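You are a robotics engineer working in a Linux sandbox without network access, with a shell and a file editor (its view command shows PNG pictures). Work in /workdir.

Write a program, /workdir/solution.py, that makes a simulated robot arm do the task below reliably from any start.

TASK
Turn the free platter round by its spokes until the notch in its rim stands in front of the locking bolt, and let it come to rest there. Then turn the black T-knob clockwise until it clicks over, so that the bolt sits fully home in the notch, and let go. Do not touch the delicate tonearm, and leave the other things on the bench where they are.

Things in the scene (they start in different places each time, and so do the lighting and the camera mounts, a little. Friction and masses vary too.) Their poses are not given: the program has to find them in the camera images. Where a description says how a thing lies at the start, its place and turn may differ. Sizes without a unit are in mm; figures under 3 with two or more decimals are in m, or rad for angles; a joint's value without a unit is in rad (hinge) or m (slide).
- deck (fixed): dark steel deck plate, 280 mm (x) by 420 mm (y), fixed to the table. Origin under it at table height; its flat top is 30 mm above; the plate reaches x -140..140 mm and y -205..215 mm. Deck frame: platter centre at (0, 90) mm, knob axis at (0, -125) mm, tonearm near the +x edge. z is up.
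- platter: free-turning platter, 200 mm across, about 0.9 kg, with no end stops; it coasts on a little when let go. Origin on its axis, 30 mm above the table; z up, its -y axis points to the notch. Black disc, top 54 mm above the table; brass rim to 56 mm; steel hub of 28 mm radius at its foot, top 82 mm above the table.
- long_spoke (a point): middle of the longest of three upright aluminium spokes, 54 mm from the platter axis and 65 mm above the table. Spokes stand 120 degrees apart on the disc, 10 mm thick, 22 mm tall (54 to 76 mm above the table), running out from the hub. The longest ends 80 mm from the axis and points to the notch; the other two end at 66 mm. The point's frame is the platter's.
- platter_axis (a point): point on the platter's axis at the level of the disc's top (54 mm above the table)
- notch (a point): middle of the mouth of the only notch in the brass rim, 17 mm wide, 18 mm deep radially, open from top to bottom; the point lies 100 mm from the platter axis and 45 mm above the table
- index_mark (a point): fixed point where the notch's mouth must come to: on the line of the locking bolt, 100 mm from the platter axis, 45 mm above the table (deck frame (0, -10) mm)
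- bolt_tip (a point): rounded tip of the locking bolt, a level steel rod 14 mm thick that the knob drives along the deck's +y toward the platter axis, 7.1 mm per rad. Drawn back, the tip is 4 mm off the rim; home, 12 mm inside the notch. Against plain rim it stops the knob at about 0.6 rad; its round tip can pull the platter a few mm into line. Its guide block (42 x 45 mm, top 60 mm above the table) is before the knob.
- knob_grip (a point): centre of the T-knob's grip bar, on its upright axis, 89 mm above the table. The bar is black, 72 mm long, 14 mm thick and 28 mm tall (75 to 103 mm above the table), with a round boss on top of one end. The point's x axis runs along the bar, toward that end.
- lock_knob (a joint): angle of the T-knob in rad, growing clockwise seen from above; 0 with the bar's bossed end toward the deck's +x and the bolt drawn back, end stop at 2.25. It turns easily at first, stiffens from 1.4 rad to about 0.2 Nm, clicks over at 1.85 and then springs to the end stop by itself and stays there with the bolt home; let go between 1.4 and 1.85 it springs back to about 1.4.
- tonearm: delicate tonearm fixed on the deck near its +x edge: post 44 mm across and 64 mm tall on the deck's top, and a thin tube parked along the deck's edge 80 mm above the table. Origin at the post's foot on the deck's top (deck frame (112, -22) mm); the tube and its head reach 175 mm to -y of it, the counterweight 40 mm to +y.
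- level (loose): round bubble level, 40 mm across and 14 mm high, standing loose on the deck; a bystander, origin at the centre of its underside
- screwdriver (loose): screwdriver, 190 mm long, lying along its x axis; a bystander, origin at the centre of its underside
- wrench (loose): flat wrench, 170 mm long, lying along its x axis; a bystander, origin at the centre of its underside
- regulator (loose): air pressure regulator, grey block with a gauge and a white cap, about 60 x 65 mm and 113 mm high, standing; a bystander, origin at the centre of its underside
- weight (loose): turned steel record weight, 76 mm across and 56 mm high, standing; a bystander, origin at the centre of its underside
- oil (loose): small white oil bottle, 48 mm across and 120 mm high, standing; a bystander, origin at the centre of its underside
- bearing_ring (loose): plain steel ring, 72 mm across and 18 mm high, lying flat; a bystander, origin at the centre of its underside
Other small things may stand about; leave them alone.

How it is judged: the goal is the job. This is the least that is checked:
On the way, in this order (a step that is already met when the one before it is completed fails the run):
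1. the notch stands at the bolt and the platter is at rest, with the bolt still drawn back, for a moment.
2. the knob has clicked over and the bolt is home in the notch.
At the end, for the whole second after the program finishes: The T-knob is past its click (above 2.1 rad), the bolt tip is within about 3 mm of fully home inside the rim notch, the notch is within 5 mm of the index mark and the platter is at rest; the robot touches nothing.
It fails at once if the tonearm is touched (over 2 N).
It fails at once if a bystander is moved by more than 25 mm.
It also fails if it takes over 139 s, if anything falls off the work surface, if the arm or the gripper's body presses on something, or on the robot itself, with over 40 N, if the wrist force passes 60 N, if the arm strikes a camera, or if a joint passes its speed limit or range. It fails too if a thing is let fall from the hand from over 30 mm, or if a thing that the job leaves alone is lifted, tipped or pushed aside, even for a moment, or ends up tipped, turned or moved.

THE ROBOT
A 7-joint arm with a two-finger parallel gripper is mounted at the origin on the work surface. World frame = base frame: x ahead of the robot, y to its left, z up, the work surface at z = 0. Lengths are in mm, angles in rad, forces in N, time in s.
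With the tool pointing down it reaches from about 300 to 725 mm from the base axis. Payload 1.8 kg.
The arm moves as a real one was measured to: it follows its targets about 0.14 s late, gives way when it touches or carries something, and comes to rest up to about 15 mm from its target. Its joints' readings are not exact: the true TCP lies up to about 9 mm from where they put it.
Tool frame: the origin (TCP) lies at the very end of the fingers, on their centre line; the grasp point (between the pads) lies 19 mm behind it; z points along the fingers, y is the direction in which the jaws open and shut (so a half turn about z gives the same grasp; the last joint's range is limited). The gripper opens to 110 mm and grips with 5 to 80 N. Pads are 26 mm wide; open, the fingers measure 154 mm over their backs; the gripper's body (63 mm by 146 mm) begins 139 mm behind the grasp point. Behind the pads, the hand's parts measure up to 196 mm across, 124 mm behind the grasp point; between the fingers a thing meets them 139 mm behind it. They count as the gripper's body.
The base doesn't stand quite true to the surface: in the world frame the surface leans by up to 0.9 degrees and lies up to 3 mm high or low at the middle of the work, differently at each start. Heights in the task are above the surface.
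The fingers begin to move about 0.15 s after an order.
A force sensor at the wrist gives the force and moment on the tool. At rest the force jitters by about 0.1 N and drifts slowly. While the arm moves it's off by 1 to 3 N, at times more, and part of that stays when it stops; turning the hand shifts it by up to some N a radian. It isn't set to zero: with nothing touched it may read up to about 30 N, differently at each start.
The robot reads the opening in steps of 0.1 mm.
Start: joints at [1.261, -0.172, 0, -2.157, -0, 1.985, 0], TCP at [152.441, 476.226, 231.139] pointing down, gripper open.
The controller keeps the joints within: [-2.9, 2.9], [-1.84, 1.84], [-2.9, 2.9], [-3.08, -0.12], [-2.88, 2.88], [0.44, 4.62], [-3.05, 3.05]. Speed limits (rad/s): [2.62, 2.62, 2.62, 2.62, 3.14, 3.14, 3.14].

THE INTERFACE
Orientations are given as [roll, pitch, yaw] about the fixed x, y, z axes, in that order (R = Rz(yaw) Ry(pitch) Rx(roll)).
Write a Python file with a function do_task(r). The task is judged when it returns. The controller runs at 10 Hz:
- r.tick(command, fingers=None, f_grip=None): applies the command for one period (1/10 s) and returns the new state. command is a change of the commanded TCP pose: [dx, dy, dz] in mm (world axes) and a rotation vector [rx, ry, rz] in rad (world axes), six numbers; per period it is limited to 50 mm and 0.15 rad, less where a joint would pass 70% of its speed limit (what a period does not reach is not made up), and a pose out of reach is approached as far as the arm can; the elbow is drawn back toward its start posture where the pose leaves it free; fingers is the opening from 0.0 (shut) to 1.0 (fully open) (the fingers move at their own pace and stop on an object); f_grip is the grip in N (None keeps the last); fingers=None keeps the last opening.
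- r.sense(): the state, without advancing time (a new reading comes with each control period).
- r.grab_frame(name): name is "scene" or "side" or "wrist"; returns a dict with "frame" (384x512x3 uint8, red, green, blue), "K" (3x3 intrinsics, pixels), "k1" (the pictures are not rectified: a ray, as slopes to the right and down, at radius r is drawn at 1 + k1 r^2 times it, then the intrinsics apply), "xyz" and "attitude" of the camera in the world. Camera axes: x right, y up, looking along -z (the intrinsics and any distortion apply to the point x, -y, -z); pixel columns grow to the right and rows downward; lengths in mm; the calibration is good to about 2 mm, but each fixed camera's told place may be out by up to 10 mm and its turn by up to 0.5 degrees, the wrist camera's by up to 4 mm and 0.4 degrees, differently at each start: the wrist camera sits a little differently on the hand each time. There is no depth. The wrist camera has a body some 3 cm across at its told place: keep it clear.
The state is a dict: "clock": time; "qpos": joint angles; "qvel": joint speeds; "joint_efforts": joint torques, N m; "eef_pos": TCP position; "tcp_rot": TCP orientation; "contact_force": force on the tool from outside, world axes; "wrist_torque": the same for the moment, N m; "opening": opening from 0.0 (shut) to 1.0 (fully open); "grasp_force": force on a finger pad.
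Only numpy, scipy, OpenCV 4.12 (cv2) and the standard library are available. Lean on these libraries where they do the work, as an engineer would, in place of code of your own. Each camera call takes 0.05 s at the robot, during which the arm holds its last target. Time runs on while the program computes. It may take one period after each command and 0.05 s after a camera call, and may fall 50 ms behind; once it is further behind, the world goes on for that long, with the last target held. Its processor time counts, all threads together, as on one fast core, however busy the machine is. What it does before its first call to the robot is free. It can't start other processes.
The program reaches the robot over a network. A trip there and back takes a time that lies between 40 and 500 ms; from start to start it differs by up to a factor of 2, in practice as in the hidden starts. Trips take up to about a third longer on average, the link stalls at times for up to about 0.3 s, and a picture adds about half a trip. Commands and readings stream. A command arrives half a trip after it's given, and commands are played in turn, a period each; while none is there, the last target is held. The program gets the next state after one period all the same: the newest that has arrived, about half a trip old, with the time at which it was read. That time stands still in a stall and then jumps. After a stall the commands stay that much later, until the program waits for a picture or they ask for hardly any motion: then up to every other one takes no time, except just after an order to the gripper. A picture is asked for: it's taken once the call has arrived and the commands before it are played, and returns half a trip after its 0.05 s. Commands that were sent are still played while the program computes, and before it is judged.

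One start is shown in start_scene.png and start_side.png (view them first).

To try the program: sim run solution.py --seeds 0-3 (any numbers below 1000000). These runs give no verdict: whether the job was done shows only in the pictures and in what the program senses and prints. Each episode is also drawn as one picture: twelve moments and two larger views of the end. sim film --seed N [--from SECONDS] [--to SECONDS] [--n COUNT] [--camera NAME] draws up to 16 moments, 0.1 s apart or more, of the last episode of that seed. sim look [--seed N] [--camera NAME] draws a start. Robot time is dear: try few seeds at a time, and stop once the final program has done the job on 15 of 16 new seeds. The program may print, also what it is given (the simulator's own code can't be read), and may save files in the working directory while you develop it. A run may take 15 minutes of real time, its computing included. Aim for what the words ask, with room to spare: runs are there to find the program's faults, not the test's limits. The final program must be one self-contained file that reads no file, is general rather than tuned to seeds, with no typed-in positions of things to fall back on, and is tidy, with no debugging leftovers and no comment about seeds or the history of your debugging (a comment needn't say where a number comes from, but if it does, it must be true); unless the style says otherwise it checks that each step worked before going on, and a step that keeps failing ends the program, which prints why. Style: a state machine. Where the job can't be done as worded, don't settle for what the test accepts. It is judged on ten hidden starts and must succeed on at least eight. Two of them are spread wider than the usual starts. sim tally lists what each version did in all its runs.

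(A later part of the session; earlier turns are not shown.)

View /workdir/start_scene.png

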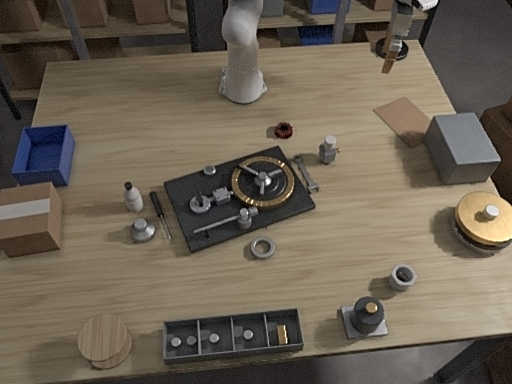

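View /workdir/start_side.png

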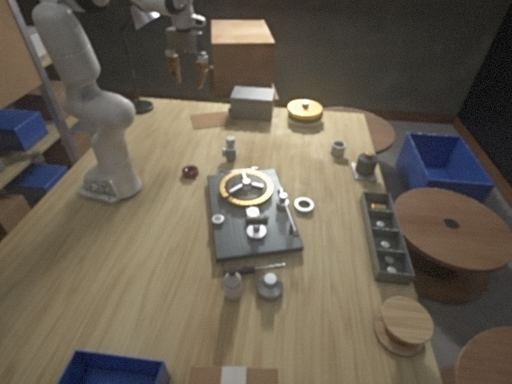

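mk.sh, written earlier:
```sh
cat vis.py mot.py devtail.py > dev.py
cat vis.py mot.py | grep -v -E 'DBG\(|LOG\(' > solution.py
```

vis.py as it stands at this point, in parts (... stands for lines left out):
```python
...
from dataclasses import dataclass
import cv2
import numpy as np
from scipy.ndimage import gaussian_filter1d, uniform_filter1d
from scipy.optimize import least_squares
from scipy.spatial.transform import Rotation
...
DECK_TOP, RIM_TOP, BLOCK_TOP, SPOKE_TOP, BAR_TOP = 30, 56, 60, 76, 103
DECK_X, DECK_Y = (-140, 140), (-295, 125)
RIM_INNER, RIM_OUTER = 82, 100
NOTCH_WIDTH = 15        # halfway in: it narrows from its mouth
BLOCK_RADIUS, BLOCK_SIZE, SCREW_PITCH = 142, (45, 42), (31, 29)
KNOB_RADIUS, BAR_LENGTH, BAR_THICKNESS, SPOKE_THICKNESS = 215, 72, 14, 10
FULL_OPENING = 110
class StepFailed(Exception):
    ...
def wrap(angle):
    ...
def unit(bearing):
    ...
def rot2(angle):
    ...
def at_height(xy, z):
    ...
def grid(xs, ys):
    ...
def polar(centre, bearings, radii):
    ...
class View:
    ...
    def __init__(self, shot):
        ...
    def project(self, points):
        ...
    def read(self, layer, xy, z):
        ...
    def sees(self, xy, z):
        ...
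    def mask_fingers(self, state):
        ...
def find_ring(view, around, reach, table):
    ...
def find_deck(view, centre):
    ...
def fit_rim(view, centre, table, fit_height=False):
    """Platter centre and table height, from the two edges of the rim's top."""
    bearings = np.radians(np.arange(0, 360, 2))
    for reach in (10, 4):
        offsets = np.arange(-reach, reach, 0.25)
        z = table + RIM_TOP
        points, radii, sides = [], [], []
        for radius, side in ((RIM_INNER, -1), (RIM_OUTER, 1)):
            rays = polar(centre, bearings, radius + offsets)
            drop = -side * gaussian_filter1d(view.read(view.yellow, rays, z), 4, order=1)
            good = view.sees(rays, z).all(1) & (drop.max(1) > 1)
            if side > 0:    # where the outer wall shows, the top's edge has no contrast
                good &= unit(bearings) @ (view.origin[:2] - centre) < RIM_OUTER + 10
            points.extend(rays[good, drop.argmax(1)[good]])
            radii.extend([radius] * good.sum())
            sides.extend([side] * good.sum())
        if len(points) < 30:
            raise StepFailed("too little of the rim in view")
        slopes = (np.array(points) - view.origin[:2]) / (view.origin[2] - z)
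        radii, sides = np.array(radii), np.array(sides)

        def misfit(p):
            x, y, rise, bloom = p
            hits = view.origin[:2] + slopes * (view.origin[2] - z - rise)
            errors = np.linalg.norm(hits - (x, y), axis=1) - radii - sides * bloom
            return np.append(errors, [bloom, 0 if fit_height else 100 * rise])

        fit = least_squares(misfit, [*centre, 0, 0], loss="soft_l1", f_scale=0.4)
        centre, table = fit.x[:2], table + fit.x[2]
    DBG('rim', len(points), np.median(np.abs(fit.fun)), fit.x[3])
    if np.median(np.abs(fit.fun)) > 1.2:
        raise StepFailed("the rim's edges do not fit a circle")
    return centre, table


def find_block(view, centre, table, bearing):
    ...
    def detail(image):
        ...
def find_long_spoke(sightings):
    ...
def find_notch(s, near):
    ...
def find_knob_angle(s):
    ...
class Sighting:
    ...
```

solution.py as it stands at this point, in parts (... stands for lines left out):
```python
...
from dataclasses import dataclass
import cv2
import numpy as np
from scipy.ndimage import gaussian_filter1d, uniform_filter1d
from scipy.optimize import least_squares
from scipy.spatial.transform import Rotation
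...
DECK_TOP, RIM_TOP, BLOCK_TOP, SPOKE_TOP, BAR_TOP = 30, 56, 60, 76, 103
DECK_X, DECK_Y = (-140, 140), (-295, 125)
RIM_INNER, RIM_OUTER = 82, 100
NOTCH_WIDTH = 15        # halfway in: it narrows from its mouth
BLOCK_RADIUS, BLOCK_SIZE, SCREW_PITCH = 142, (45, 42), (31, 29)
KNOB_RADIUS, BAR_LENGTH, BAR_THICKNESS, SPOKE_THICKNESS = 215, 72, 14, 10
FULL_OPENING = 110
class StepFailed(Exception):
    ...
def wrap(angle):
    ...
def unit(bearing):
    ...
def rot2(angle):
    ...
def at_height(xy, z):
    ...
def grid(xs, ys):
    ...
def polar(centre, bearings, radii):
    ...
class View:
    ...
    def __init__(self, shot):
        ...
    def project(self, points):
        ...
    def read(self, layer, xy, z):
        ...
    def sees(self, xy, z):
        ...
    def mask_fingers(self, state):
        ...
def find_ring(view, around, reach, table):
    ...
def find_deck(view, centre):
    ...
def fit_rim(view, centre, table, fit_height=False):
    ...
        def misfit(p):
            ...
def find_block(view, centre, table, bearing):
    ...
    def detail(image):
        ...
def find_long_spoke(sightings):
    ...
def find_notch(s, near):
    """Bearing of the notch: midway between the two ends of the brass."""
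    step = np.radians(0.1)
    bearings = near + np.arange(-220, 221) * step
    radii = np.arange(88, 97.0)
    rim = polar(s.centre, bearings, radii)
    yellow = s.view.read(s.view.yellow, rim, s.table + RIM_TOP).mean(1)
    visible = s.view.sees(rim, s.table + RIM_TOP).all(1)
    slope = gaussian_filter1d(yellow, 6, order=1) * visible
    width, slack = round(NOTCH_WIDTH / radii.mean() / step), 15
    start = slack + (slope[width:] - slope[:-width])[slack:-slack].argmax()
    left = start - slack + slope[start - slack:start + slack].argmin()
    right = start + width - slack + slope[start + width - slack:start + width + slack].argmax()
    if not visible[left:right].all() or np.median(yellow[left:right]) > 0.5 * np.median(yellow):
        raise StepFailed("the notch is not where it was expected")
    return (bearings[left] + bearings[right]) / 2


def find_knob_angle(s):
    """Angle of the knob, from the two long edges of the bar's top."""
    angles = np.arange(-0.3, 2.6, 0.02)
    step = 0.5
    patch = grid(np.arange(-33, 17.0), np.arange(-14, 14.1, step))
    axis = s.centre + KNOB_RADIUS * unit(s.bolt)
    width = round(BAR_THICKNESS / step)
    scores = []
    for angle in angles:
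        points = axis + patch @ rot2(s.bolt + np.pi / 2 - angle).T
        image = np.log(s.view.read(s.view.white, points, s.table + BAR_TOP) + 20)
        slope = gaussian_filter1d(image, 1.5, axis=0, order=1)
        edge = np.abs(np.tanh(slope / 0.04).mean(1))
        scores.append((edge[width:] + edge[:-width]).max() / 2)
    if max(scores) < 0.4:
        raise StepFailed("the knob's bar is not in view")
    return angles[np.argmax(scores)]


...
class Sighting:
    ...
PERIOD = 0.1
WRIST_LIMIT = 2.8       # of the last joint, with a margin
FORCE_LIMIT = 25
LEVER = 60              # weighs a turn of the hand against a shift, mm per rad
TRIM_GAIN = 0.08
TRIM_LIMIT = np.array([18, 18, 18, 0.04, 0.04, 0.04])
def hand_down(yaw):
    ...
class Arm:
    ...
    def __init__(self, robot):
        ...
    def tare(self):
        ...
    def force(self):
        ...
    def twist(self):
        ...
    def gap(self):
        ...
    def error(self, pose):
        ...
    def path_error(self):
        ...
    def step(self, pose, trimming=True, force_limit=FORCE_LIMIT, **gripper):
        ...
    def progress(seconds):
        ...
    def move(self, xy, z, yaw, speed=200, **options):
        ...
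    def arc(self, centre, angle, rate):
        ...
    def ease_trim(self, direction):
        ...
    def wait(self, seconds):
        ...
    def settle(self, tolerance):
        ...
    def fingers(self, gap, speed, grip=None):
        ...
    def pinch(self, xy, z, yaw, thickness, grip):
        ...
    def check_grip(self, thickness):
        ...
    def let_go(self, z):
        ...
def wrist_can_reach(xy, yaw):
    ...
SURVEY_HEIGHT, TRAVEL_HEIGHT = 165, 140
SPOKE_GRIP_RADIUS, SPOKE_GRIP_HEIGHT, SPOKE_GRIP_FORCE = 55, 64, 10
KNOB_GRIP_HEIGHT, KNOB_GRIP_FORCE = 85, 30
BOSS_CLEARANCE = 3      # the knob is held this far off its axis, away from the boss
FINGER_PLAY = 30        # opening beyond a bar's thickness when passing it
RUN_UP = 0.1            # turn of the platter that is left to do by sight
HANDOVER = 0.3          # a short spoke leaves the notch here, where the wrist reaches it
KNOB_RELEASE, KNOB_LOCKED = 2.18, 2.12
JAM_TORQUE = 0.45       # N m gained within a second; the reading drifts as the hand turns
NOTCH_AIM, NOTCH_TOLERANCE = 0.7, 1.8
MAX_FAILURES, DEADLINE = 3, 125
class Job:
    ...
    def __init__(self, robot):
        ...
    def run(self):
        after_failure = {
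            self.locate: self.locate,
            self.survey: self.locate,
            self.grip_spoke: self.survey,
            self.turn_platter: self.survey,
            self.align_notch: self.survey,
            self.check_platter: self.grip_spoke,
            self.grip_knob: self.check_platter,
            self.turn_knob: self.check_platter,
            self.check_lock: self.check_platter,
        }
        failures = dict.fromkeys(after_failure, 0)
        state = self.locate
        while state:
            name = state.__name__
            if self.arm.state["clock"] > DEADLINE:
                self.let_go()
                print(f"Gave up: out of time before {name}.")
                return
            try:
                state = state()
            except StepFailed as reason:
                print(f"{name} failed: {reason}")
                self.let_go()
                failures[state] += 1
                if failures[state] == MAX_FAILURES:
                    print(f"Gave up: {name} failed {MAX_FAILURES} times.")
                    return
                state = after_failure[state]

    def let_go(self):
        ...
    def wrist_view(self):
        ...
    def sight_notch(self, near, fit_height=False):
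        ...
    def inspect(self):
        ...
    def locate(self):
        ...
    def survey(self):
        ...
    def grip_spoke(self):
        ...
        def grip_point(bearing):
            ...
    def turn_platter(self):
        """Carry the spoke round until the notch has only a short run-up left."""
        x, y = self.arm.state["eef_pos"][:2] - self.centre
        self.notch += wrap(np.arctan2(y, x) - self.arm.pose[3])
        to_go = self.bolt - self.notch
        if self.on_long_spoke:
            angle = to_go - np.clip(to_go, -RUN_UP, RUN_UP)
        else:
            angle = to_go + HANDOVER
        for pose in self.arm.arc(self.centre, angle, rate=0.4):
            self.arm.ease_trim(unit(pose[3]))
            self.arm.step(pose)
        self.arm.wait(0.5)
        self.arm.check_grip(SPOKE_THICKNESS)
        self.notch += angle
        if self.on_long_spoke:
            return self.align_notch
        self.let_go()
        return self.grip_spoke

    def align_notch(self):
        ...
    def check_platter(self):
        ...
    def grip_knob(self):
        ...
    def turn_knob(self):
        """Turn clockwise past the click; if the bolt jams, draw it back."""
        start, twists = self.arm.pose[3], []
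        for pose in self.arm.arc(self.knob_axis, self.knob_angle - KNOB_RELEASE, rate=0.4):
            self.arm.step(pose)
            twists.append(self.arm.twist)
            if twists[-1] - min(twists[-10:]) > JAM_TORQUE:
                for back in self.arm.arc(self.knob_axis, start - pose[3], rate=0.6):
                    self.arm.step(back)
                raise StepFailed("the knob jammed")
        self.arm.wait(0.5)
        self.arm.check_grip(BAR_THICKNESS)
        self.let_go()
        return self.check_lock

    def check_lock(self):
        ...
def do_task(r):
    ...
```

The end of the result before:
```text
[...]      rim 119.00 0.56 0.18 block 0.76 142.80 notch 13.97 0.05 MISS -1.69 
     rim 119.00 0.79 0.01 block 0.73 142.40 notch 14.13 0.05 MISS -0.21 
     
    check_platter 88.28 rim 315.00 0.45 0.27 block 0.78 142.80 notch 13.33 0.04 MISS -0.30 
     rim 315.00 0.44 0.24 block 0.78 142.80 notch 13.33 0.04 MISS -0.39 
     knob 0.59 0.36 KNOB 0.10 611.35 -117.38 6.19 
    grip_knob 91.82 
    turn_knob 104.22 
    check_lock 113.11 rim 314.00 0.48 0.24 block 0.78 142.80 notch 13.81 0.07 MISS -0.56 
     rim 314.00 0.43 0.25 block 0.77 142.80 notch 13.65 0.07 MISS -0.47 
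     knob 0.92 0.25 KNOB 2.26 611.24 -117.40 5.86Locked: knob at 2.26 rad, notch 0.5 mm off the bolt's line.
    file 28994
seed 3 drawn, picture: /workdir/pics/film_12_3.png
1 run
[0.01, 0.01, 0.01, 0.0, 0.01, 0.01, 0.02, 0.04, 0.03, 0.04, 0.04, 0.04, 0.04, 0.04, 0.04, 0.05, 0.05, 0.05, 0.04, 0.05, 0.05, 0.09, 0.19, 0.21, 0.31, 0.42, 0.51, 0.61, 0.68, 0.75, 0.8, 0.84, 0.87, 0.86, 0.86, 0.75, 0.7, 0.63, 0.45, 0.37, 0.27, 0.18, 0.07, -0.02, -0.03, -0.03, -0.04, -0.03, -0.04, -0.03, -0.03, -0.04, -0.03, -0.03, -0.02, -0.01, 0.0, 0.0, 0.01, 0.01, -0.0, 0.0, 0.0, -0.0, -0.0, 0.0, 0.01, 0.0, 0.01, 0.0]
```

```bash
cd /workdir; sed -i 's/np.abs(fit.fun)) > 1.2/np.abs(fit.fun)) > 1.6/' vis.py; cat > t2.py <<'E'
import vis,glob,pickle,collections
from vis import *
D=collections.defaultdict(list);vis.DBG=lambda n,*a:D[n].append(a)
rng=np.random.default_rng(0)
for g in sorted(glob.glob('d/r_*')):
    F,L,J=pickle.load(open(g,'rb'));out=[]
    for st in('locate','survey','align_notch','check_platter','check_lock'):
        f=[f for f in F if f['st']==st][-1];res=[]
        for k in range(10):
            im=f['frame'].astype(float)
            if k: im=255*(im/255)**rng.uniform(.8,1.25)*rng.uniform(.6,1.3)*rng.uniform(.93,1.07,3);im=cv2.GaussianBlur(im,None,rng.uniform(.2,.7))+rng.normal(0,3,im.shape)
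            v=View(dict(f,frame=np.clip(im,0,255)))
            try:
                if st=='locate':
                    c=find_ring(v,np.array([400,0]),400,0);res.append([*c,find_deck(v,c)]);continue
                v.mask_fingers(f['s']);c=find_ring(v,J['centre'],40,0) if st=='survey' else J['centre']
                c,z=fit_rim(v,c,J['table'],st!='align_notch');s=Sighting(v,c,z,find_block(v,c,z,J['bolt']))
                if st=='survey':res.append([*c,z]);continue
                res.append([100*wrap(find_notch(s,s.bolt)-s.bolt)]+([find_knob_angle(s)] if st[0]=='c' else []))
            except StepFailed as e: print('  FAIL',st,e)
        out.append(np.round(np.abs(np.array(res)-res[0]).max(0),2).tolist())
    print(g,out)
for n,a in D.items():print(n,np.round(np.min(a,0),2),np.round(np.max(a,0),2))
E
python3 t2.py
```

```text
d/r_11198.pkl [[4.0, 0.0, 0.03], [0.59, 0.46, 0.88], [0.44], [0.26, 0.02], [0.52, 0.0]]
d/r_1233.pkl [[0.0, 4.0, 0.0], [0.85, 0.16, 1.83], [2.44], [1.22, 0.0], [1.92, 0.0]]
d/r_28994.pkl [[4.0, 0.0, 0.03], [0.27, 0.34, 0.59], [0.52], [0.44, 0.04], [0.35, 0.02]]
d/r_46682.pkl [[0.0, 0.0, 0.03], [0.24, 0.86, 0.94], [0.44], [0.7, 0.02], [0.96, 0.0]]
d/r_93430.pkl [[0.0, 0.0, 0.03], [0.18, 0.25, 0.6], [0.44], [0.35, 0.02], [0.26, 0.0]]
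d/r_94309.pkl [[0.0, 0.0, 0.03], [0.48, 0.93, 0.91], [0.44], [0.26, 0.02], [0.44, 0.0]]
ring [0.52] [0.85]
deck [0.45] [0.83]
rim [111.     0.15  -0.88] [318.     1.02   1.29]
block [  0.58 139.6 ] [  0.83 143.2 ]
notch [11.88  0.  ] [17.18  0.29]
knob [0.55 0.19] [0.98 0.48]
```

```bash
cd /workdir; python3 - <<'E'
s=open('vis.py').read()
a=s.index("    slope = gaussian_filter1d(yellow, 6");b=s.index("def find_knob_angle")
s=s[:a]+'''    slope = gaussian_filter1d(yellow, 8, order=1) * visible
    width, slack = round(NOTCH_WIDTH / radii.mean() / step), 30
    left = slack + (slope[width:] - slope[:-width])[slack:-slack].argmax()
    right = left + width
    DBG('notch', np.median(yellow[left:right]) / np.median(yellow))
    if not visible[left:right].all() or np.median(yellow[left:right]) > 0.5 * np.median(yellow):
        raise StepFailed("the notch is not where it was expected")
    edges = [slice(index - slack, index + slack + 1) for index in (left, right)]
    return np.mean([np.average(bearings[edge], weights=slope[edge] ** 2) for edge in edges])


'''+s[b:]
s=s.replace("np.arange(88, 97.0)","np.arange(86, 99.0)")
open('vis.py','w').write(s)
E
python3 t2.py; sh mk.sh; python3 -m pyflakes solution.py; grep -nE 'DBG|LOG' solution.py; sed -n '225,$p' solution.py
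```

```text
d/r_11198.pkl [[4.0, 0.0, 0.03], [0.59, 0.46, 0.88], [0.31], [0.23, 0.02], [0.34, 0.0]]
d/r_1233.pkl [[0.0, 4.0, 0.0], [0.85, 0.16, 1.83], [0.81], [1.22, 0.0], [1.33, 0.0]]
d/r_28994.pkl [[4.0, 0.0, 0.03], [0.27, 0.34, 0.59], [0.13], [0.31, 0.04], [0.39, 0.02]]
d/r_46682.pkl [[0.0, 0.0, 0.03], [0.24, 0.86, 0.94], [0.34], [0.28, 0.02], [0.71, 0.0]]
d/r_93430.pkl [[0.0, 0.0, 0.03], [0.18, 0.25, 0.6], [0.31], [0.33, 0.02], [0.15, 0.0]]
d/r_94309.pkl [[0.0, 0.0, 0.03], [0.48, 0.93, 0.91], [0.54], [0.2, 0.02], [0.29, 0.0]]
ring [0.52] [0.85]
deck [0.45] [0.83]
rim [111.     0.15  -0.88] [318.     1.02   1.29]
block [  0.58 139.6 ] [  0.83 143.2 ]
notch [0.02] [0.25]
knob [0.55 0.19] [0.98 0.48]
    """Angle of the knob, from the two long edges of the bar's top."""
    angles = np.arange(-0.3, 2.6, 0.02)
    step = 0.5
    patch = grid(np.arange(-33, 17.0), np.arange(-14, 14.1, step))
    axis = s.centre + KNOB_RADIUS * unit(s.bolt)
    width = round(BAR_THICKNESS / step)
    scores = []
    for angle in angles:
        points = axis + patch @ rot2(s.bolt + np.pi / 2 - angle).T
        image = np.log(s.view.read(s.view.white, points, s.table + BAR_TOP) + 20)
        slope = gaussian_filter1d(image, 1.5, axis=0, order=1)
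        edge = np.abs(np.tanh(slope / 0.04).mean(1))
        scores.append((edge[width:] + edge[:-width]).max() / 2)
    if max(scores) < 0.4:
        raise StepFailed("the knob's bar is not in view")
    return angles[np.argmax(scores)]


@dataclass
class Sighting:
    """The mechanism as one wrist picture places it."""
    view: View
    centre: np.ndarray
    table: float
    bolt: float


# ---------------------------------------------------------------- motion

PERIOD = 0.1
WRIST_LIMIT = 2.8       # of the last joint, with a margin
FORCE_LIMIT = 25
LEVER = 60              # weighs a turn of the hand against a shift, mm per rad
TRIM_GAIN = 0.08
TRIM_LIMIT = np.array([18, 18, 18, 0.04, 0.04, 0.04])


def hand_down(yaw):
    return Rotation.from_euler("xyz", [np.pi, 0, yaw])


class Arm:
    """Moves the downward hand through poses (x, y, z, yaw).

    Joint friction and sag leave the arm off its target, so an integrated trim is
    added to the commanded pose. It is frozen while the hand holds something, which
    would wind it up.
    """

    def __init__(self, robot):
        self.robot = robot
        self.state = robot.sense()
        self.pose = np.append(self.state["eef_pos"], self.state["tcp_rot"][2])
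        self.sent = self.pose[:3], hand_down(self.pose[3])
        self.trail = [self.pose] * 12
        self.trim = np.zeros(6)
        self.holding = False
        self.tare()

    def tare(self):
        self.unloaded = self.state["contact_force"]

    @property
    def force(self):
        return self.state["contact_force"] - self.unloaded

    @property
    def twist(self):
        return self.state["wrist_torque"][2]

    @property
    def gap(self):
        return self.state["opening"] * FULL_OPENING

    def error(self, pose):
        turn = hand_down(pose[3]) * Rotation.from_euler("xyz", self.state["tcp_rot"]).inv()
        return np.append(pose[:3] - self.state["eef_pos"], turn.as_rotvec())

    def path_error(self):
        """Error to the nearest recent pose, so that mere delay is not trimmed."""
        recent = np.linspace(self.trail[:-4], self.trail[1:-3], 12).reshape(-1, 4)
        distance = np.hypot(np.linalg.norm(recent[:, :3] - self.state["eef_pos"], axis=1),
                            LEVER * wrap(recent[:, 3] - self.state["tcp_rot"][2]))
        return self.error(recent[distance.argmin()])

    def step(self, pose, trimming=True, force_limit=FORCE_LIMIT, **gripper):
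        position = pose[:3] + self.trim[:3]
        attitude = Rotation.from_rotvec(self.trim[3:]) * hand_down(pose[3])
        command = np.append(position - self.sent[0], (attitude * self.sent[1].inv()).as_rotvec())
        clock = self.state["clock"]
        self.state = self.robot.tick(command, **gripper)
        self.pose, self.sent, self.trail = pose, (position, attitude), self.trail[1:] + [pose]
        if trimming and not self.holding and self.state["clock"] > clock:
            error = np.clip(self.path_error(), -TRIM_LIMIT / 2, TRIM_LIMIT / 2)
            self.trim = np.clip(self.trim + TRIM_GAIN * error, -TRIM_LIMIT, TRIM_LIMIT)
        if np.linalg.norm(self.force) > force_limit:
            raise StepFailed(f"unexpected force of {np.linalg.norm(self.force):.0f} N on the hand")

    @staticmethod
    def progress(seconds):
        """Shares of a move, one a period, eased in and out; seconds is its time at top speed."""
        rates = np.convolve(np.ones(int(seconds / PERIOD) + 1), np.hanning(9)[1:-1])
        return np.cumsum(rates) / rates.sum()

    def move(self, xy, z, yaw, speed=200, **options):
        start, change = self.pose, np.array([*xy, z, yaw]) - self.pose
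        for share in self.progress(max(np.linalg.norm(change[:3]) / speed, abs(change[3]) / 1.2)):
            self.step(start + share * change, **options)

    def arc(self, centre, angle, rate):
        """The poses that swing the hand about an upright axis."""
        start = self.pose
        for turned in angle * self.progress(abs(angle) / rate):
            yield np.array([*(centre + rot2(turned) @ (start[:2] - centre)), start[2], start[3] + turned])

    def ease_trim(self, direction):
        """Give up some of the trim along a level direction in which the hand is held fast."""
        self.trim[:2] -= TRIM_GAIN * (self.trim[:2] @ direction) * direction

    def wait(self, seconds):
        for _ in range(round(seconds / PERIOD)):
            self.step(self.pose, trimming=False)

    def settle(self, tolerance):
        for count in range(40):
            self.step(self.pose)
            miss = np.linalg.norm(self.error(self.pose)[:3])
            if count >= 4 and miss < tolerance:
                return
        if miss > 2 * tolerance:
            raise StepFailed(f"the hand stays {miss:.0f} mm from its target")

    def fingers(self, gap, speed, grip=None):
        """Take the opening to gap at the given speed and wait until the fingers have stopped."""
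        steps = int(abs(gap - self.gap) / (speed * PERIOD)) + 1
        for order in np.linspace(self.gap, gap, steps + 1)[1:]:
            self.step(self.pose, False, np.inf, fingers=order / FULL_OPENING, f_grip=grip)
        start, gaps = self.state["clock"], {}
        for _ in range(40):
            self.step(self.pose, False, np.inf)
            gaps[self.state["clock"]] = self.gap
            if self.state["clock"] > start + 1.0 and np.ptp(list(gaps.values())[-3:]) < 0.3:
                return

    def pinch(self, xy, z, yaw, thickness, grip):
        """Come down astride an upright bar and close on it."""
        self.step(self.pose, fingers=(thickness + FINGER_PLAY) / FULL_OPENING)
        self.move(xy, self.pose[2], yaw)
        self.move(xy, z + 32, yaw, speed=80)
        self.settle(3)
        self.tare()
        self.move(xy, z, yaw, speed=25, force_limit=10)
        self.settle(2.5)
        self.holding = True
        self.fingers(0, speed=40, grip=grip)
        self.check_grip(thickness)

    def check_grip(self, thickness):
        if abs(self.gap - thickness) > 4:
            raise StepFailed(f"the fingers are {self.gap:.0f} mm apart on a bar of {thickness} mm")

    def let_go(self, z):
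        """Open the fingers where they are, and rise straight up to at least z."""
        if self.holding:
            self.fingers(self.gap + FINGER_PLAY, speed=150)
            self.holding = False
        self.move(self.pose[:2], max(z, self.pose[2]), self.pose[3], speed=100, force_limit=np.inf)


def wrist_can_reach(xy, yaw):
    """With the hand down, the last joint's angle is about the hand's azimuth less its yaw."""
    return abs(np.arctan2(xy[1], xy[0]) - yaw) < WRIST_LIMIT


# ---------------------------------------------------------------- the job

SURVEY_HEIGHT, TRAVEL_HEIGHT = 165, 140
SPOKE_GRIP_RADIUS, SPOKE_GRIP_HEIGHT, SPOKE_GRIP_FORCE = 55, 64, 10
KNOB_GRIP_HEIGHT, KNOB_GRIP_FORCE = 85, 30
BOSS_CLEARANCE = 3      # the knob is held this far off its axis, away from the boss
FINGER_PLAY = 30        # opening beyond a bar's thickness when passing it
RUN_UP = 0.1            # turn of the platter that is left to do by sight
HANDOVER = 0.3          # a short spoke leaves the notch here, where the wrist reaches it
KNOB_RELEASE, KNOB_LOCKED = 2.18, 2.12
JAM_TORQUE = 0.45       # N m gained within a second; the reading drifts as the hand turns
NOTCH_AIM, NOTCH_TOLERANCE = 0.7, 1.8
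MAX_FAILURES, DEADLINE = 3, 125


class Job:
    """The state machine: each state is a method that returns the next, or None when done."""

    def __init__(self, robot):
        self.robot = robot
        self.arm = Arm(robot)
        self.centre = self.bolt = self.notch = None
        self.knob_axis = self.knob_angle = self.knob_height = None
        self.table = 0.0
        self.camera_error = np.zeros(2)     # turns with the hand's yaw
        self.on_long_spoke = False

    def run(self):
        after_failure = {
            self.locate: self.locate,
            self.survey: self.locate,
            self.grip_spoke: self.survey,
            self.turn_platter: self.survey,
            self.align_notch: self.survey,
            self.check_platter: self.grip_spoke,
            self.grip_knob: self.check_platter,
            self.turn_knob: self.check_platter,
            self.check_lock: self.check_platter,
        }
        failures = dict.fromkeys(after_failure, 0)
        state = self.locate
        while state:
            name = state.__name__
            if self.arm.state["clock"] > DEADLINE:
                self.let_go()
                print(f"Gave up: out of time before {name}.")
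                return
            try:
                state = state()
            except StepFailed as reason:
                print(f"{name} failed: {reason}")
                self.let_go()
                failures[state] += 1
                if failures[state] == MAX_FAILURES:
                    print(f"Gave up: {name} failed {MAX_FAILURES} times.")
                    return
                state = after_failure[state]

    def let_go(self):
        self.arm.let_go(self.table + TRAVEL_HEIGHT)

    def wrist_view(self):
        self.arm.wait(0.4)
        view = View(self.robot.grab_frame("wrist"))
        view.mask_fingers(self.robot.sense())
        return view

    def sight_notch(self, near, fit_height=False):
        """Look at rim, block and notch; return the sighting and the notch's miss along the rim."""
        view = self.wrist_view()
        expected = self.centre + rot2(self.arm.pose[3]) @ self.camera_error
        centre, table = fit_rim(view, expected, self.table, fit_height)
        sighting = Sighting(view, centre, table, find_block(view, centre, table, self.bolt))
        offset = wrap(find_notch(sighting, near) - sighting.bolt)
        self.notch = self.bolt + offset
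        return sighting, offset * RIM_OUTER

    def inspect(self):
        """From above the bolt's line, measure the knob; return the resting notch's miss."""
        yaw = self.bolt + np.pi / 2
        self.arm.step(self.arm.pose, fingers=1.0)
        self.arm.move(self.centre + rot2(yaw) @ (-83, -170), self.table + TRAVEL_HEIGHT, yaw)
        _, before = self.sight_notch(self.notch, fit_height=True)
        sighting, miss = self.sight_notch(self.notch, fit_height=True)
        if abs(miss - before) > 1:
            raise StepFailed("the platter is not at rest")
        self.knob_angle = find_knob_angle(sighting)
        self.knob_axis = (sighting.centre + KNOB_RADIUS * unit(sighting.bolt)
                          - rot2(yaw) @ self.camera_error)
        self.knob_height = sighting.table + KNOB_GRIP_HEIGHT
        return (miss + before) / 2

    # States

    def locate(self):
        """Find the deck roughly in the scene camera, anywhere in front of the robot."""
        view = View(self.robot.grab_frame("scene"))
        self.centre = find_ring(view, np.array([400, 0]), 400, 0)
        self.bolt = find_deck(view, self.centre)
        return self.survey

    def survey(self):
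        """Measure the platter at three yaws of the hand, which also tells the camera's error."""
        sightings, rows = [], []
        azimuth = np.arctan2(self.centre[1], self.centre[0])
        for yaw in self.bolt + np.array([np.pi, np.pi / 2, 0]):
            yaw = np.clip(yaw, azimuth - WRIST_LIMIT, azimuth + WRIST_LIMIT)
            self.arm.step(self.arm.pose, fingers=1.0)
            self.arm.move(self.centre, self.table + SURVEY_HEIGHT, yaw)
            view = self.wrist_view()
            centre, table = fit_rim(view, find_ring(view, self.centre, 40, self.table),
                                    self.table, fit_height=True)
            sightings.append(Sighting(view, centre, table, find_block(view, centre, table, self.bolt)))
            rows.append(np.hstack([np.eye(2), rot2(yaw)]))
        solution = np.linalg.lstsq(np.vstack(rows), np.hstack([s.centre for s in sightings]), rcond=None)[0]
        self.centre, self.camera_error = solution[:2], solution[2:]
        self.table = np.median([s.table for s in sightings])
        self.bolt += np.median([wrap(s.bolt - self.bolt) for s in sightings])
        self.notch = self.bolt + wrap(find_long_spoke(sightings) - self.bolt)
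        return self.grip_spoke

    def grip_spoke(self):
        """Take the long spoke with the camera outward, or the next one if the wrist cannot."""
        def grip_point(bearing):
            return self.centre + SPOKE_GRIP_RADIUS * unit(bearing)

        self.on_long_spoke = wrist_can_reach(grip_point(self.notch), self.notch)
        spoke = self.notch if self.on_long_spoke else self.notch + 2 * np.pi / 3
        self.arm.pinch(grip_point(spoke), self.table + SPOKE_GRIP_HEIGHT, spoke,
                       SPOKE_THICKNESS, SPOKE_GRIP_FORCE)
        return self.turn_platter

    def turn_platter(self):
        """Carry the spoke round until the notch has only a short run-up left."""
        x, y = self.arm.state["eef_pos"][:2] - self.centre
        self.notch += wrap(np.arctan2(y, x) - self.arm.pose[3])
        to_go = self.bolt - self.notch
        if self.on_long_spoke:
            angle = to_go - np.clip(to_go, -RUN_UP, RUN_UP)
        else:
            angle = to_go + HANDOVER
        for pose in self.arm.arc(self.centre, angle, rate=0.4):
            self.arm.ease_trim(unit(pose[3]))
            self.arm.step(pose)
        self.arm.wait(0.5)
        self.arm.check_grip(SPOKE_THICKNESS)
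        self.notch += angle
        if self.on_long_spoke:
            return self.align_notch
        self.let_go()
        return self.grip_spoke

    def align_notch(self):
        """Still holding the spoke, look and nudge in turn until the notch faces the bolt."""
        for _ in range(20):
            _, miss = self.sight_notch(self.bolt)
            if abs(miss) < NOTCH_AIM:
                self.let_go()
                return self.check_platter
            nudge = -np.sign(miss) * max(0.8 * abs(miss), 1.5 * NOTCH_AIM) / RIM_OUTER
            for pose in self.arm.arc(self.centre, nudge, rate=0.4):
                self.arm.step(pose)
        raise StepFailed(f"the notch stays {abs(miss):.1f} mm off the bolt")

    def check_platter(self):
        """With the hand clear, see that the notch rests at the bolt."""
        miss = self.inspect()
        if abs(miss) > NOTCH_TOLERANCE:
            raise StepFailed(f"the notch rests {abs(miss):.1f} mm off the bolt")
        return self.grip_knob

    def grip_knob(self):
        bar = self.bolt + np.pi / 2 - self.knob_angle
        end = self.bolt + np.pi / 2 - KNOB_RELEASE
        yaw = bar if wrist_can_reach(self.knob_axis, end) else bar + np.pi
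        self.arm.pinch(self.knob_axis - BOSS_CLEARANCE * unit(bar), self.knob_height, yaw,
                       BAR_THICKNESS, KNOB_GRIP_FORCE)
        return self.turn_knob

    def turn_knob(self):
        """Turn clockwise past the click; if the bolt jams, draw it back."""
        start, twists = self.arm.pose[3], []
        for pose in self.arm.arc(self.knob_axis, self.knob_angle - KNOB_RELEASE, rate=0.4):
            self.arm.step(pose)
            twists.append(self.arm.twist)
            if twists[-1] - min(twists[-10:]) > JAM_TORQUE:
                for back in self.arm.arc(self.knob_axis, start - pose[3], rate=0.6):
                    self.arm.step(back)
                raise StepFailed("the knob jammed")
        self.arm.wait(0.5)
        self.arm.check_grip(BAR_THICKNESS)
        self.let_go()
        return self.check_lock

    def check_lock(self):
        miss = self.inspect()
        found = f"knob at {self.knob_angle:.2f} rad, notch {abs(miss):.1f} mm off the bolt's line"
        if self.knob_angle < KNOB_LOCKED or abs(miss) > 2 * NOTCH_TOLERANCE:
            raise StepFailed(found)
        print(f"Locked: {found}.")
        return None


def do_task(r):
    Job(r).run()
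```

```bash
cd /workdir; python3 - <<'E'
s=open('mot.py').read()
def R(a,b):
    global s
    assert s.count(a)==1,a
    s=s.replace(a,b)
fp="FINGER_PLAY = 30        # opening beyond a bar's thickness when passing it\n"
R(fp,"");R("TRIM_GAIN = 0.08\n",fp+"APPROACH = 32           # the slow last part of the way down to a grip\nTRIM_GAIN = 0.08\n")
R("z + 32","z + APPROACH");R("(-83, -170)","INSPECT_FROM")
R("SPOKE_GRIP_RADIUS, SPOKE_GRIP_HEIGHT,","INSPECT_FROM = (-83, -170)  # TCP from the platter's axis, in deck axes: camera over the bolt\nSPOKE_GRIP_RADIUS, SPOKE_GRIP_HEIGHT,")
open('mot.py','w').write(s)
E
sh mk.sh; sed 's/yaw = bar if wrist_can_reach(self.knob_axis, end) else/yaw =/' solution.py > flip.py; sim run flip.py --seeds 2; sim run solution.py --seeds 100-103
```

```text
seed 2: ran (83.88 s, 0.15 s of it while the program computed)
  peaks (forces smoothed over 0.04 s; joint_speed as a share of its limit): {'wrist_N': 6.25, 'joint_speed': 0.39}
  printed:
    Locked: knob at 2.26 rad, notch 0.4 mm off the bolt's line.
seed 2 drawn, picture: /workdir/pics/film_13_2.png
1 run
seed 100: ran (88.35 s, 0.06 s of it while the program computed)
  peaks (forces smoothed over 0.04 s; joint_speed as a share of its limit): {'wrist_N': 6.41, 'joint_speed': 0.38}
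  printed:
    Locked: knob at 2.24 rad, notch 0.0 mm off the bolt's line.
seed 101: ran (88.54 s, 0.12 s of it while the program computed)
  peaks (forces smoothed over 0.04 s; joint_speed as a share of its limit): {'wrist_N': 6.56, 'joint_speed': 0.42}
  printed:
    Locked: knob at 2.26 rad, notch 0.2 mm off the bolt's line.
seed 102: ran (71.36 s, 0.12 s of it while the program computed)
  peaks (forces smoothed over 0.04 s; joint_speed as a share of its limit): {'wrist_N': 6.58, 'joint_speed': 0.4}
  printed:
    Locked: knob at 2.26 rad, notch 0.6 mm off the bolt's line.
seed 103: ran (72.38 s)
  peaks (forces smoothed over 0.04 s; joint_speed as a share of its limit): {'wrist_N': 6.45, 'joint_speed': 0.42}
  printed:
    Locked: knob at 2.26 rad, notch 0.3 mm off the bolt's line.
seed 100 drawn, picture: /workdir/pics/film_17_100.png
seed 101 drawn, picture: /workdir/pics/film_17_101.png
seed 102 drawn, picture: /workdir/pics/film_17_102.png
seed 103 drawn, picture: /workdir/pics/film_17_103.png
4 run
```

```bash
cd /workdir; sim run solution.py --seeds 104-107; sim run solution.py --seeds 108-111
```

View /workdir/pics/film_17_102.png

```text
seed 104: ran (69.23 s, 0.13 s of it while the program computed)
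  peaks (forces smoothed over 0.04 s; joint_speed as a share of its limit): {'wrist_N': 7.26, 'joint_speed': 0.39}
  printed:
    Locked: knob at 2.24 rad, notch 1.0 mm off the bolt's line.
seed 105: ran (92.19 s, 0.06 s of it while the program computed)
  peaks (forces smoothed over 0.04 s; joint_speed as a share of its limit): {'wrist_N': 6.14, 'joint_speed': 0.4}
  printed:
    Locked: knob at 2.26 rad, notch 0.1 mm off the bolt's line.
seed 106: ran (71.0 s, 0.11 s of it while the program computed)
  peaks (forces smoothed over 0.04 s; joint_speed as a share of its limit): {'wrist_N': 6.58, 'joint_speed': 0.41}
  printed:
    Locked: knob at 2.26 rad, notch 0.3 mm off the bolt's line.
seed 107: ran (69.86 s, 0.11 s of it while the program computed)
  peaks (forces smoothed over 0.04 s; joint_speed as a share of its limit): {'wrist_N': 7.38, 'joint_speed': 0.43}
  printed:
    Locked: knob at 2.26 rad, notch 0.2 mm off the bolt's line.
seed 104 drawn, picture: /workdir/pics/film_21_104.png
seed 105 drawn, picture: /workdir/pics/film_21_105.png
seed 106 drawn, picture: /workdir/pics/film_21_106.png
seed 107 drawn, picture: /workdir/pics/film_21_107.png
4 run
seed 108: ran (65.53 s, 0.12 s of it while the program computed)
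  peaks (forces smoothed over 0.04 s; joint_speed as a share of its limit): {'wrist_N': 7.35, 'joint_speed': 0.4}
  printed:
    Locked: knob at 2.26 rad, notch 0.1 mm off the bolt's line.
seed 109: ran (73.75 s)
  peaks (forces smoothed over 0.04 s; joint_speed as a share of its limit): {'wrist_N': 6.27, 'joint_speed': 0.4}
  printed:
    Locked: knob at 2.26 rad, notch 0.1 mm off the bolt's line.
seed 110: ran (86.26 s, 0.12 s of it while the program computed)
  peaks (forces smoothed over 0.04 s; joint_speed as a share of its limit): {'wrist_N': 6.13, 'joint_speed': 0.4}
  printed:
    Locked: knob at 2.26 rad, notch 0.4 mm off the bolt's line.
seed 111: ran (68.27 s, 0.12 s of it while the program computed)
  peaks (forces smoothed over 0.04 s; joint_speed as a share of its limit): {'wrist_N': 7.01, 'joint_speed': 0.42}
  printed:
    Locked: knob at 2.26 rad, notch 0.5 mm off the bolt's line.
seed 108 drawn, picture: /workdir/pics/film_25_108.png
seed 109 drawn, picture: /workdir/pics/film_25_109.png
seed 110 drawn, picture: /workdir/pics/film_25_110.png
seed 111 drawn, picture: /workdir/pics/film_25_111.png
4 run
```

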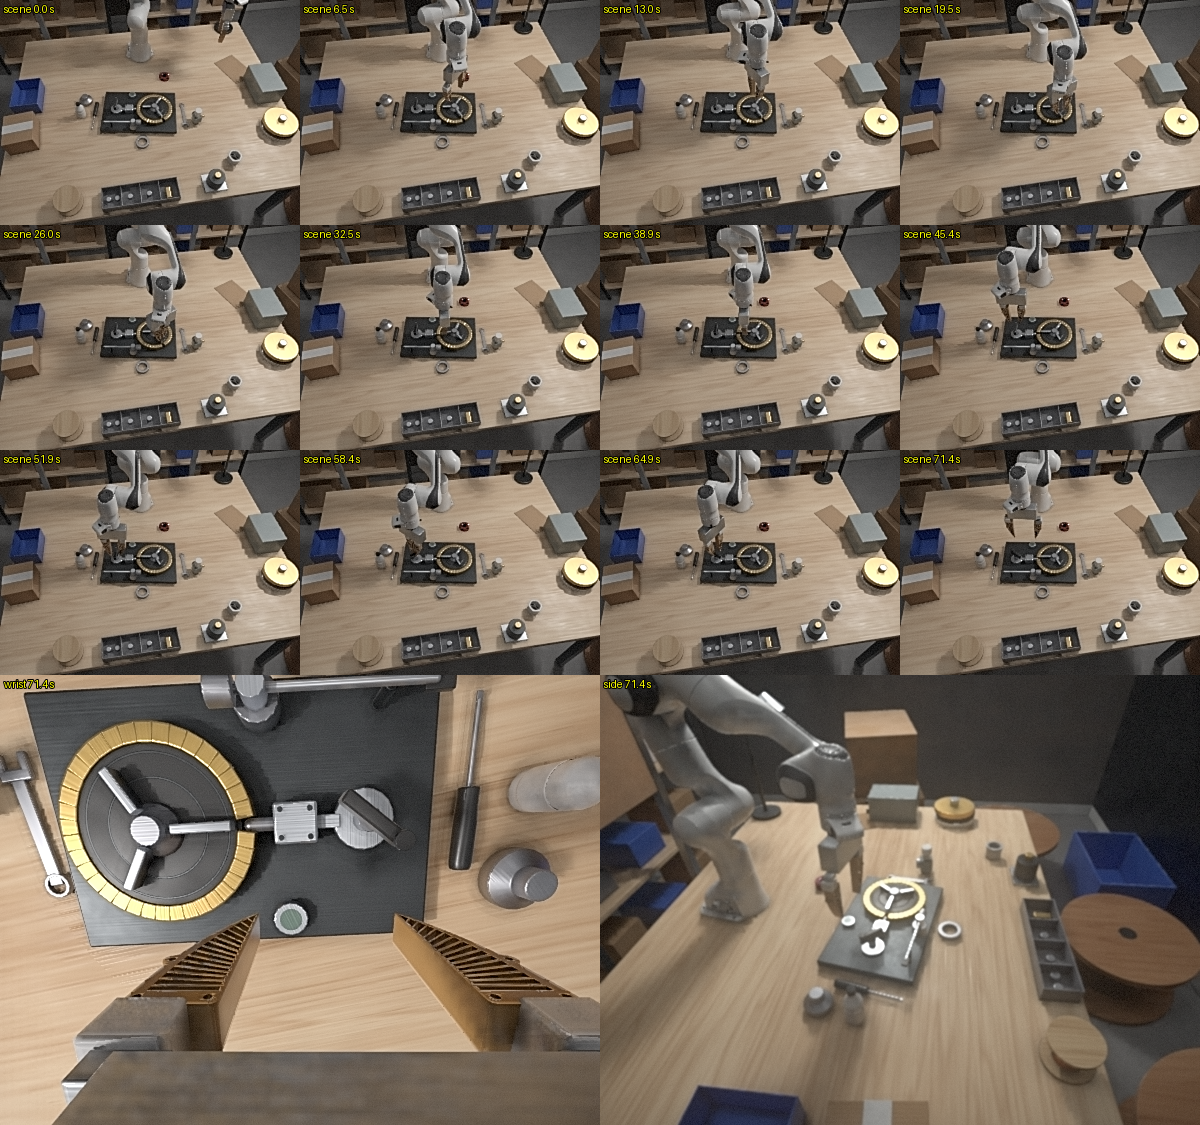

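```bash
cd /workdir; sim run solution.py --seeds 112-115; python3 - <<'E'
import cv2,glob,numpy as np
A=[];B=[]
for s in range(100,116):
    im=cv2.imread(sorted(glob.glob(f'pics/film_*_{s}.png'))[-1])
    A.append(im[700:950,40:450]);B.append(cv2.resize(np.hstack([im[55:175,55:245],im[505:625,955:1145]]),None,fx=1.3,fy=1.3,interpolation=cv2.INTER_CUBIC))
for n,X in(('m',A),('n',B)):cv2.imwrite(n+'.png',np.vstack([np.hstack(X[i:i+4]) for i in range(0,16,4)]))
E
sim tally; grep -nE 'DBG|LOG|pickle|open\(|seed' solution.py
```

View /workdir/m.png

View /workdir/n.png

```text
seed 112: ran (64.15 s, 0.1 s of it while the program computed)
  peaks (forces smoothed over 0.04 s; joint_speed as a share of its limit): {'wrist_N': 6.33, 'joint_speed': 0.4}
  printed:
    Locked: knob at 2.26 rad, notch 0.1 mm off the bolt's line.
seed 113: ran (84.67 s, 0.05 s of it while the program computed)
  peaks (forces smoothed over 0.04 s; joint_speed as a share of its limit): {'wrist_N': 8.14, 'joint_speed': 0.4}
  printed:
    Locked: knob at 2.26 rad, notch 0.2 mm off the bolt's line.
seed 114: ran (69.33 s, 0.05 s of it while the program computed)
  peaks (forces smoothed over 0.04 s; joint_speed as a share of its limit): {'wrist_N': 9.02, 'joint_speed': 0.41}
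  printed:
    Locked: knob at 2.26 rad, notch 0.7 mm off the bolt's line.
seed 115: ran (88.56 s, 0.06 s of it while the program computed)
  peaks (forces smoothed over 0.04 s; joint_speed as a share of its limit): {'wrist_N': 7.37, 'joint_speed': 0.42}
  printed:
    Locked: knob at 2.26 rad, notch 0.3 mm off the bolt's line.
seed 112 drawn, picture: /workdir/pics/film_29_112.png
seed 113 drawn, picture: /workdir/pics/film_29_113.png
seed 114 drawn, picture: /workdir/pics/film_29_114.png
seed 115 drawn, picture: /workdir/pics/film_29_115.png
4 run
version 1, e0.py: 2 runs, on seeds 1-2; peak wrist force 0 N, highest fall 0 mm, largest shift of a thing to be left alone 0 mm
version 2, e1.py: 3 runs, on seeds 1-2,6; peak wrist force 1 N, highest fall 0 mm, largest shift of a thing to be left alone 0 mm
version 3, dev.py: 2 runs, on seeds 0-1; peak wrist force 7 N, highest fall 0 mm, largest shift of a thing to be left alone 0 mm
version 4, dev.py: 4 runs, on seeds 2-5; peak wrist force 8 N, highest fall 0 mm, largest shift of a thing to be left alone 0 mm
version 5, jam.py: 1 runs, on seeds 3; peak wrist force 6 N, highest fall 0 mm, largest shift of a thing to be left alone 0 mm
version 6, flip.py: 1 runs, on seeds 2; peak wrist force 6 N, highest fall 0 mm, largest shift of a thing to be left alone 0 mm
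version 7, solution.py as it stands: 16 runs, on seeds 100-115; peak wrist force 9 N, highest fall 0 mm, largest shift of a thing to be left alone 0 mm
```

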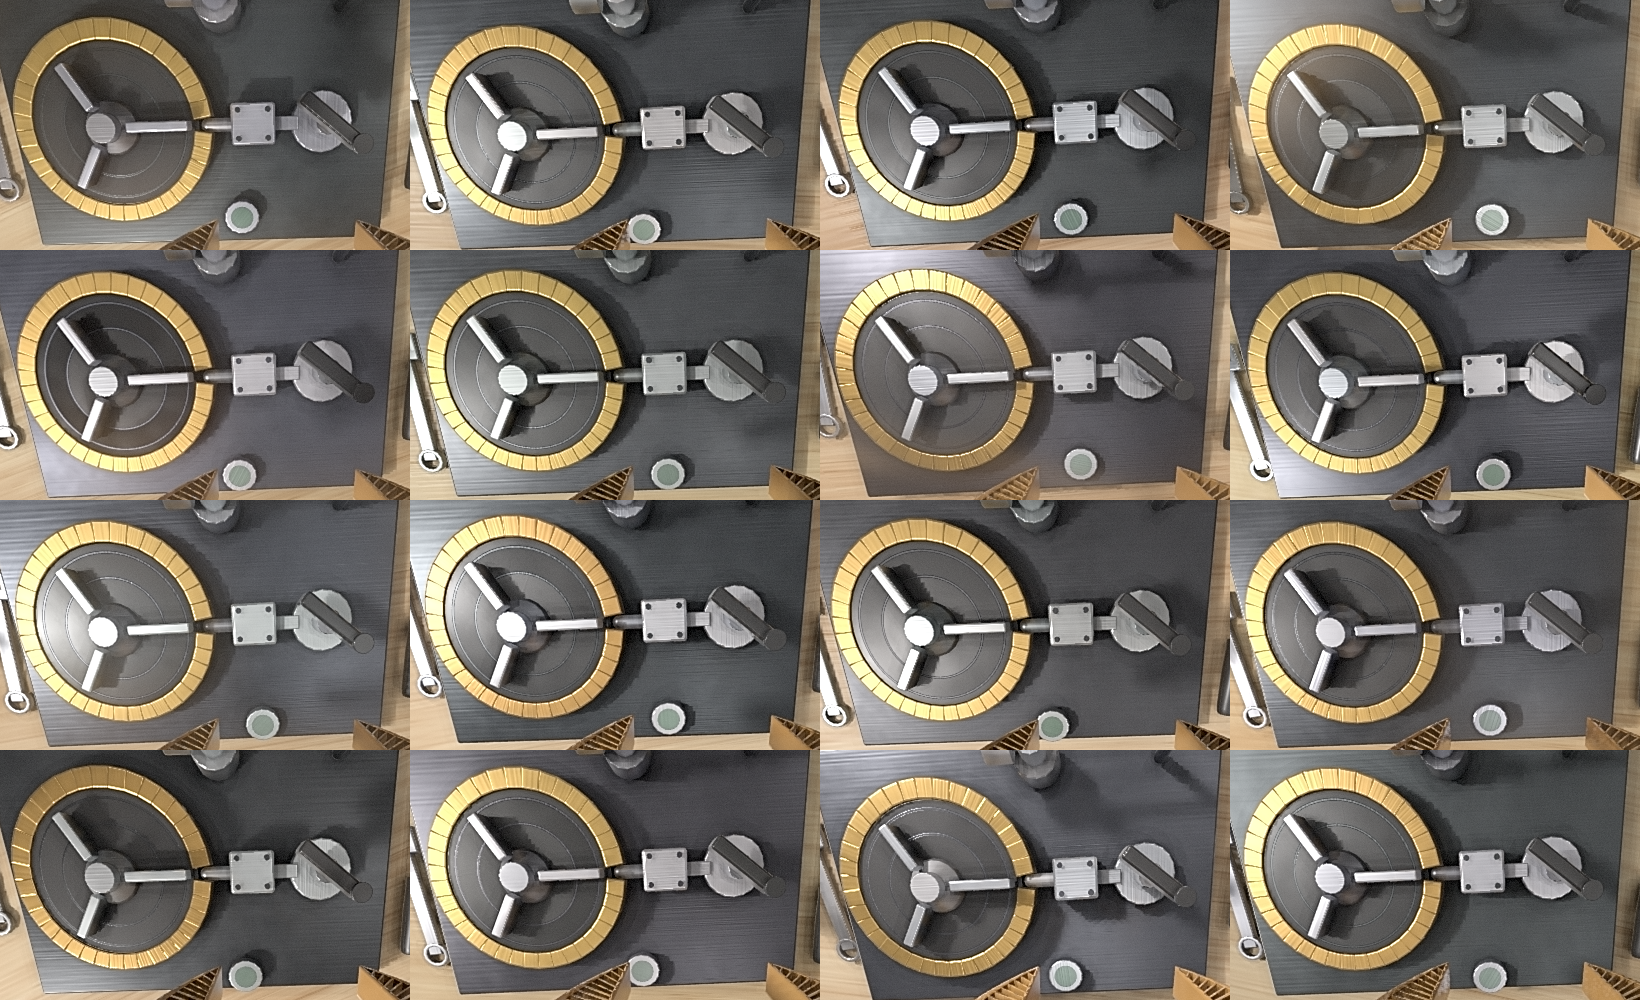

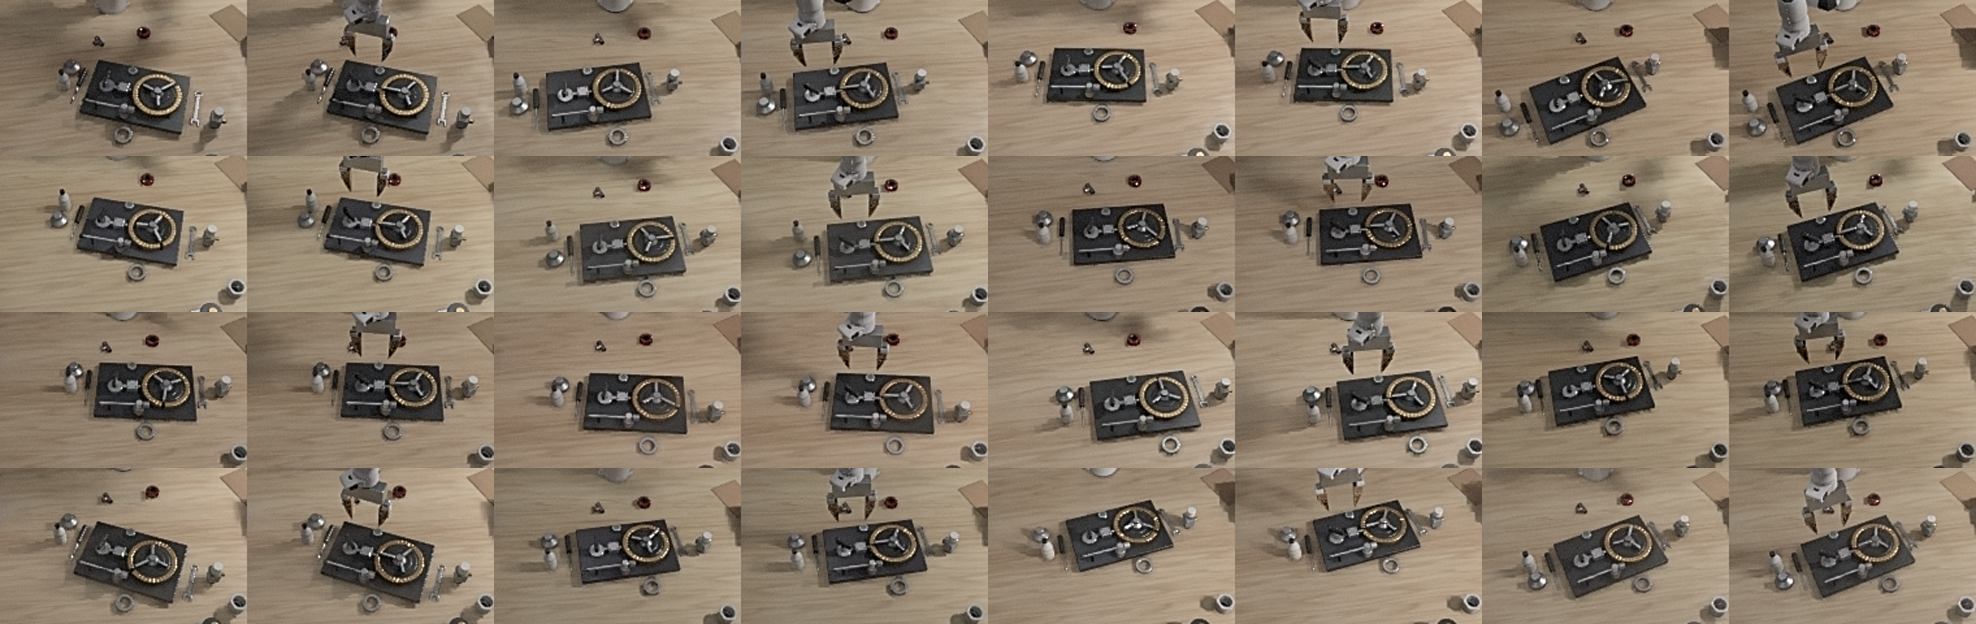

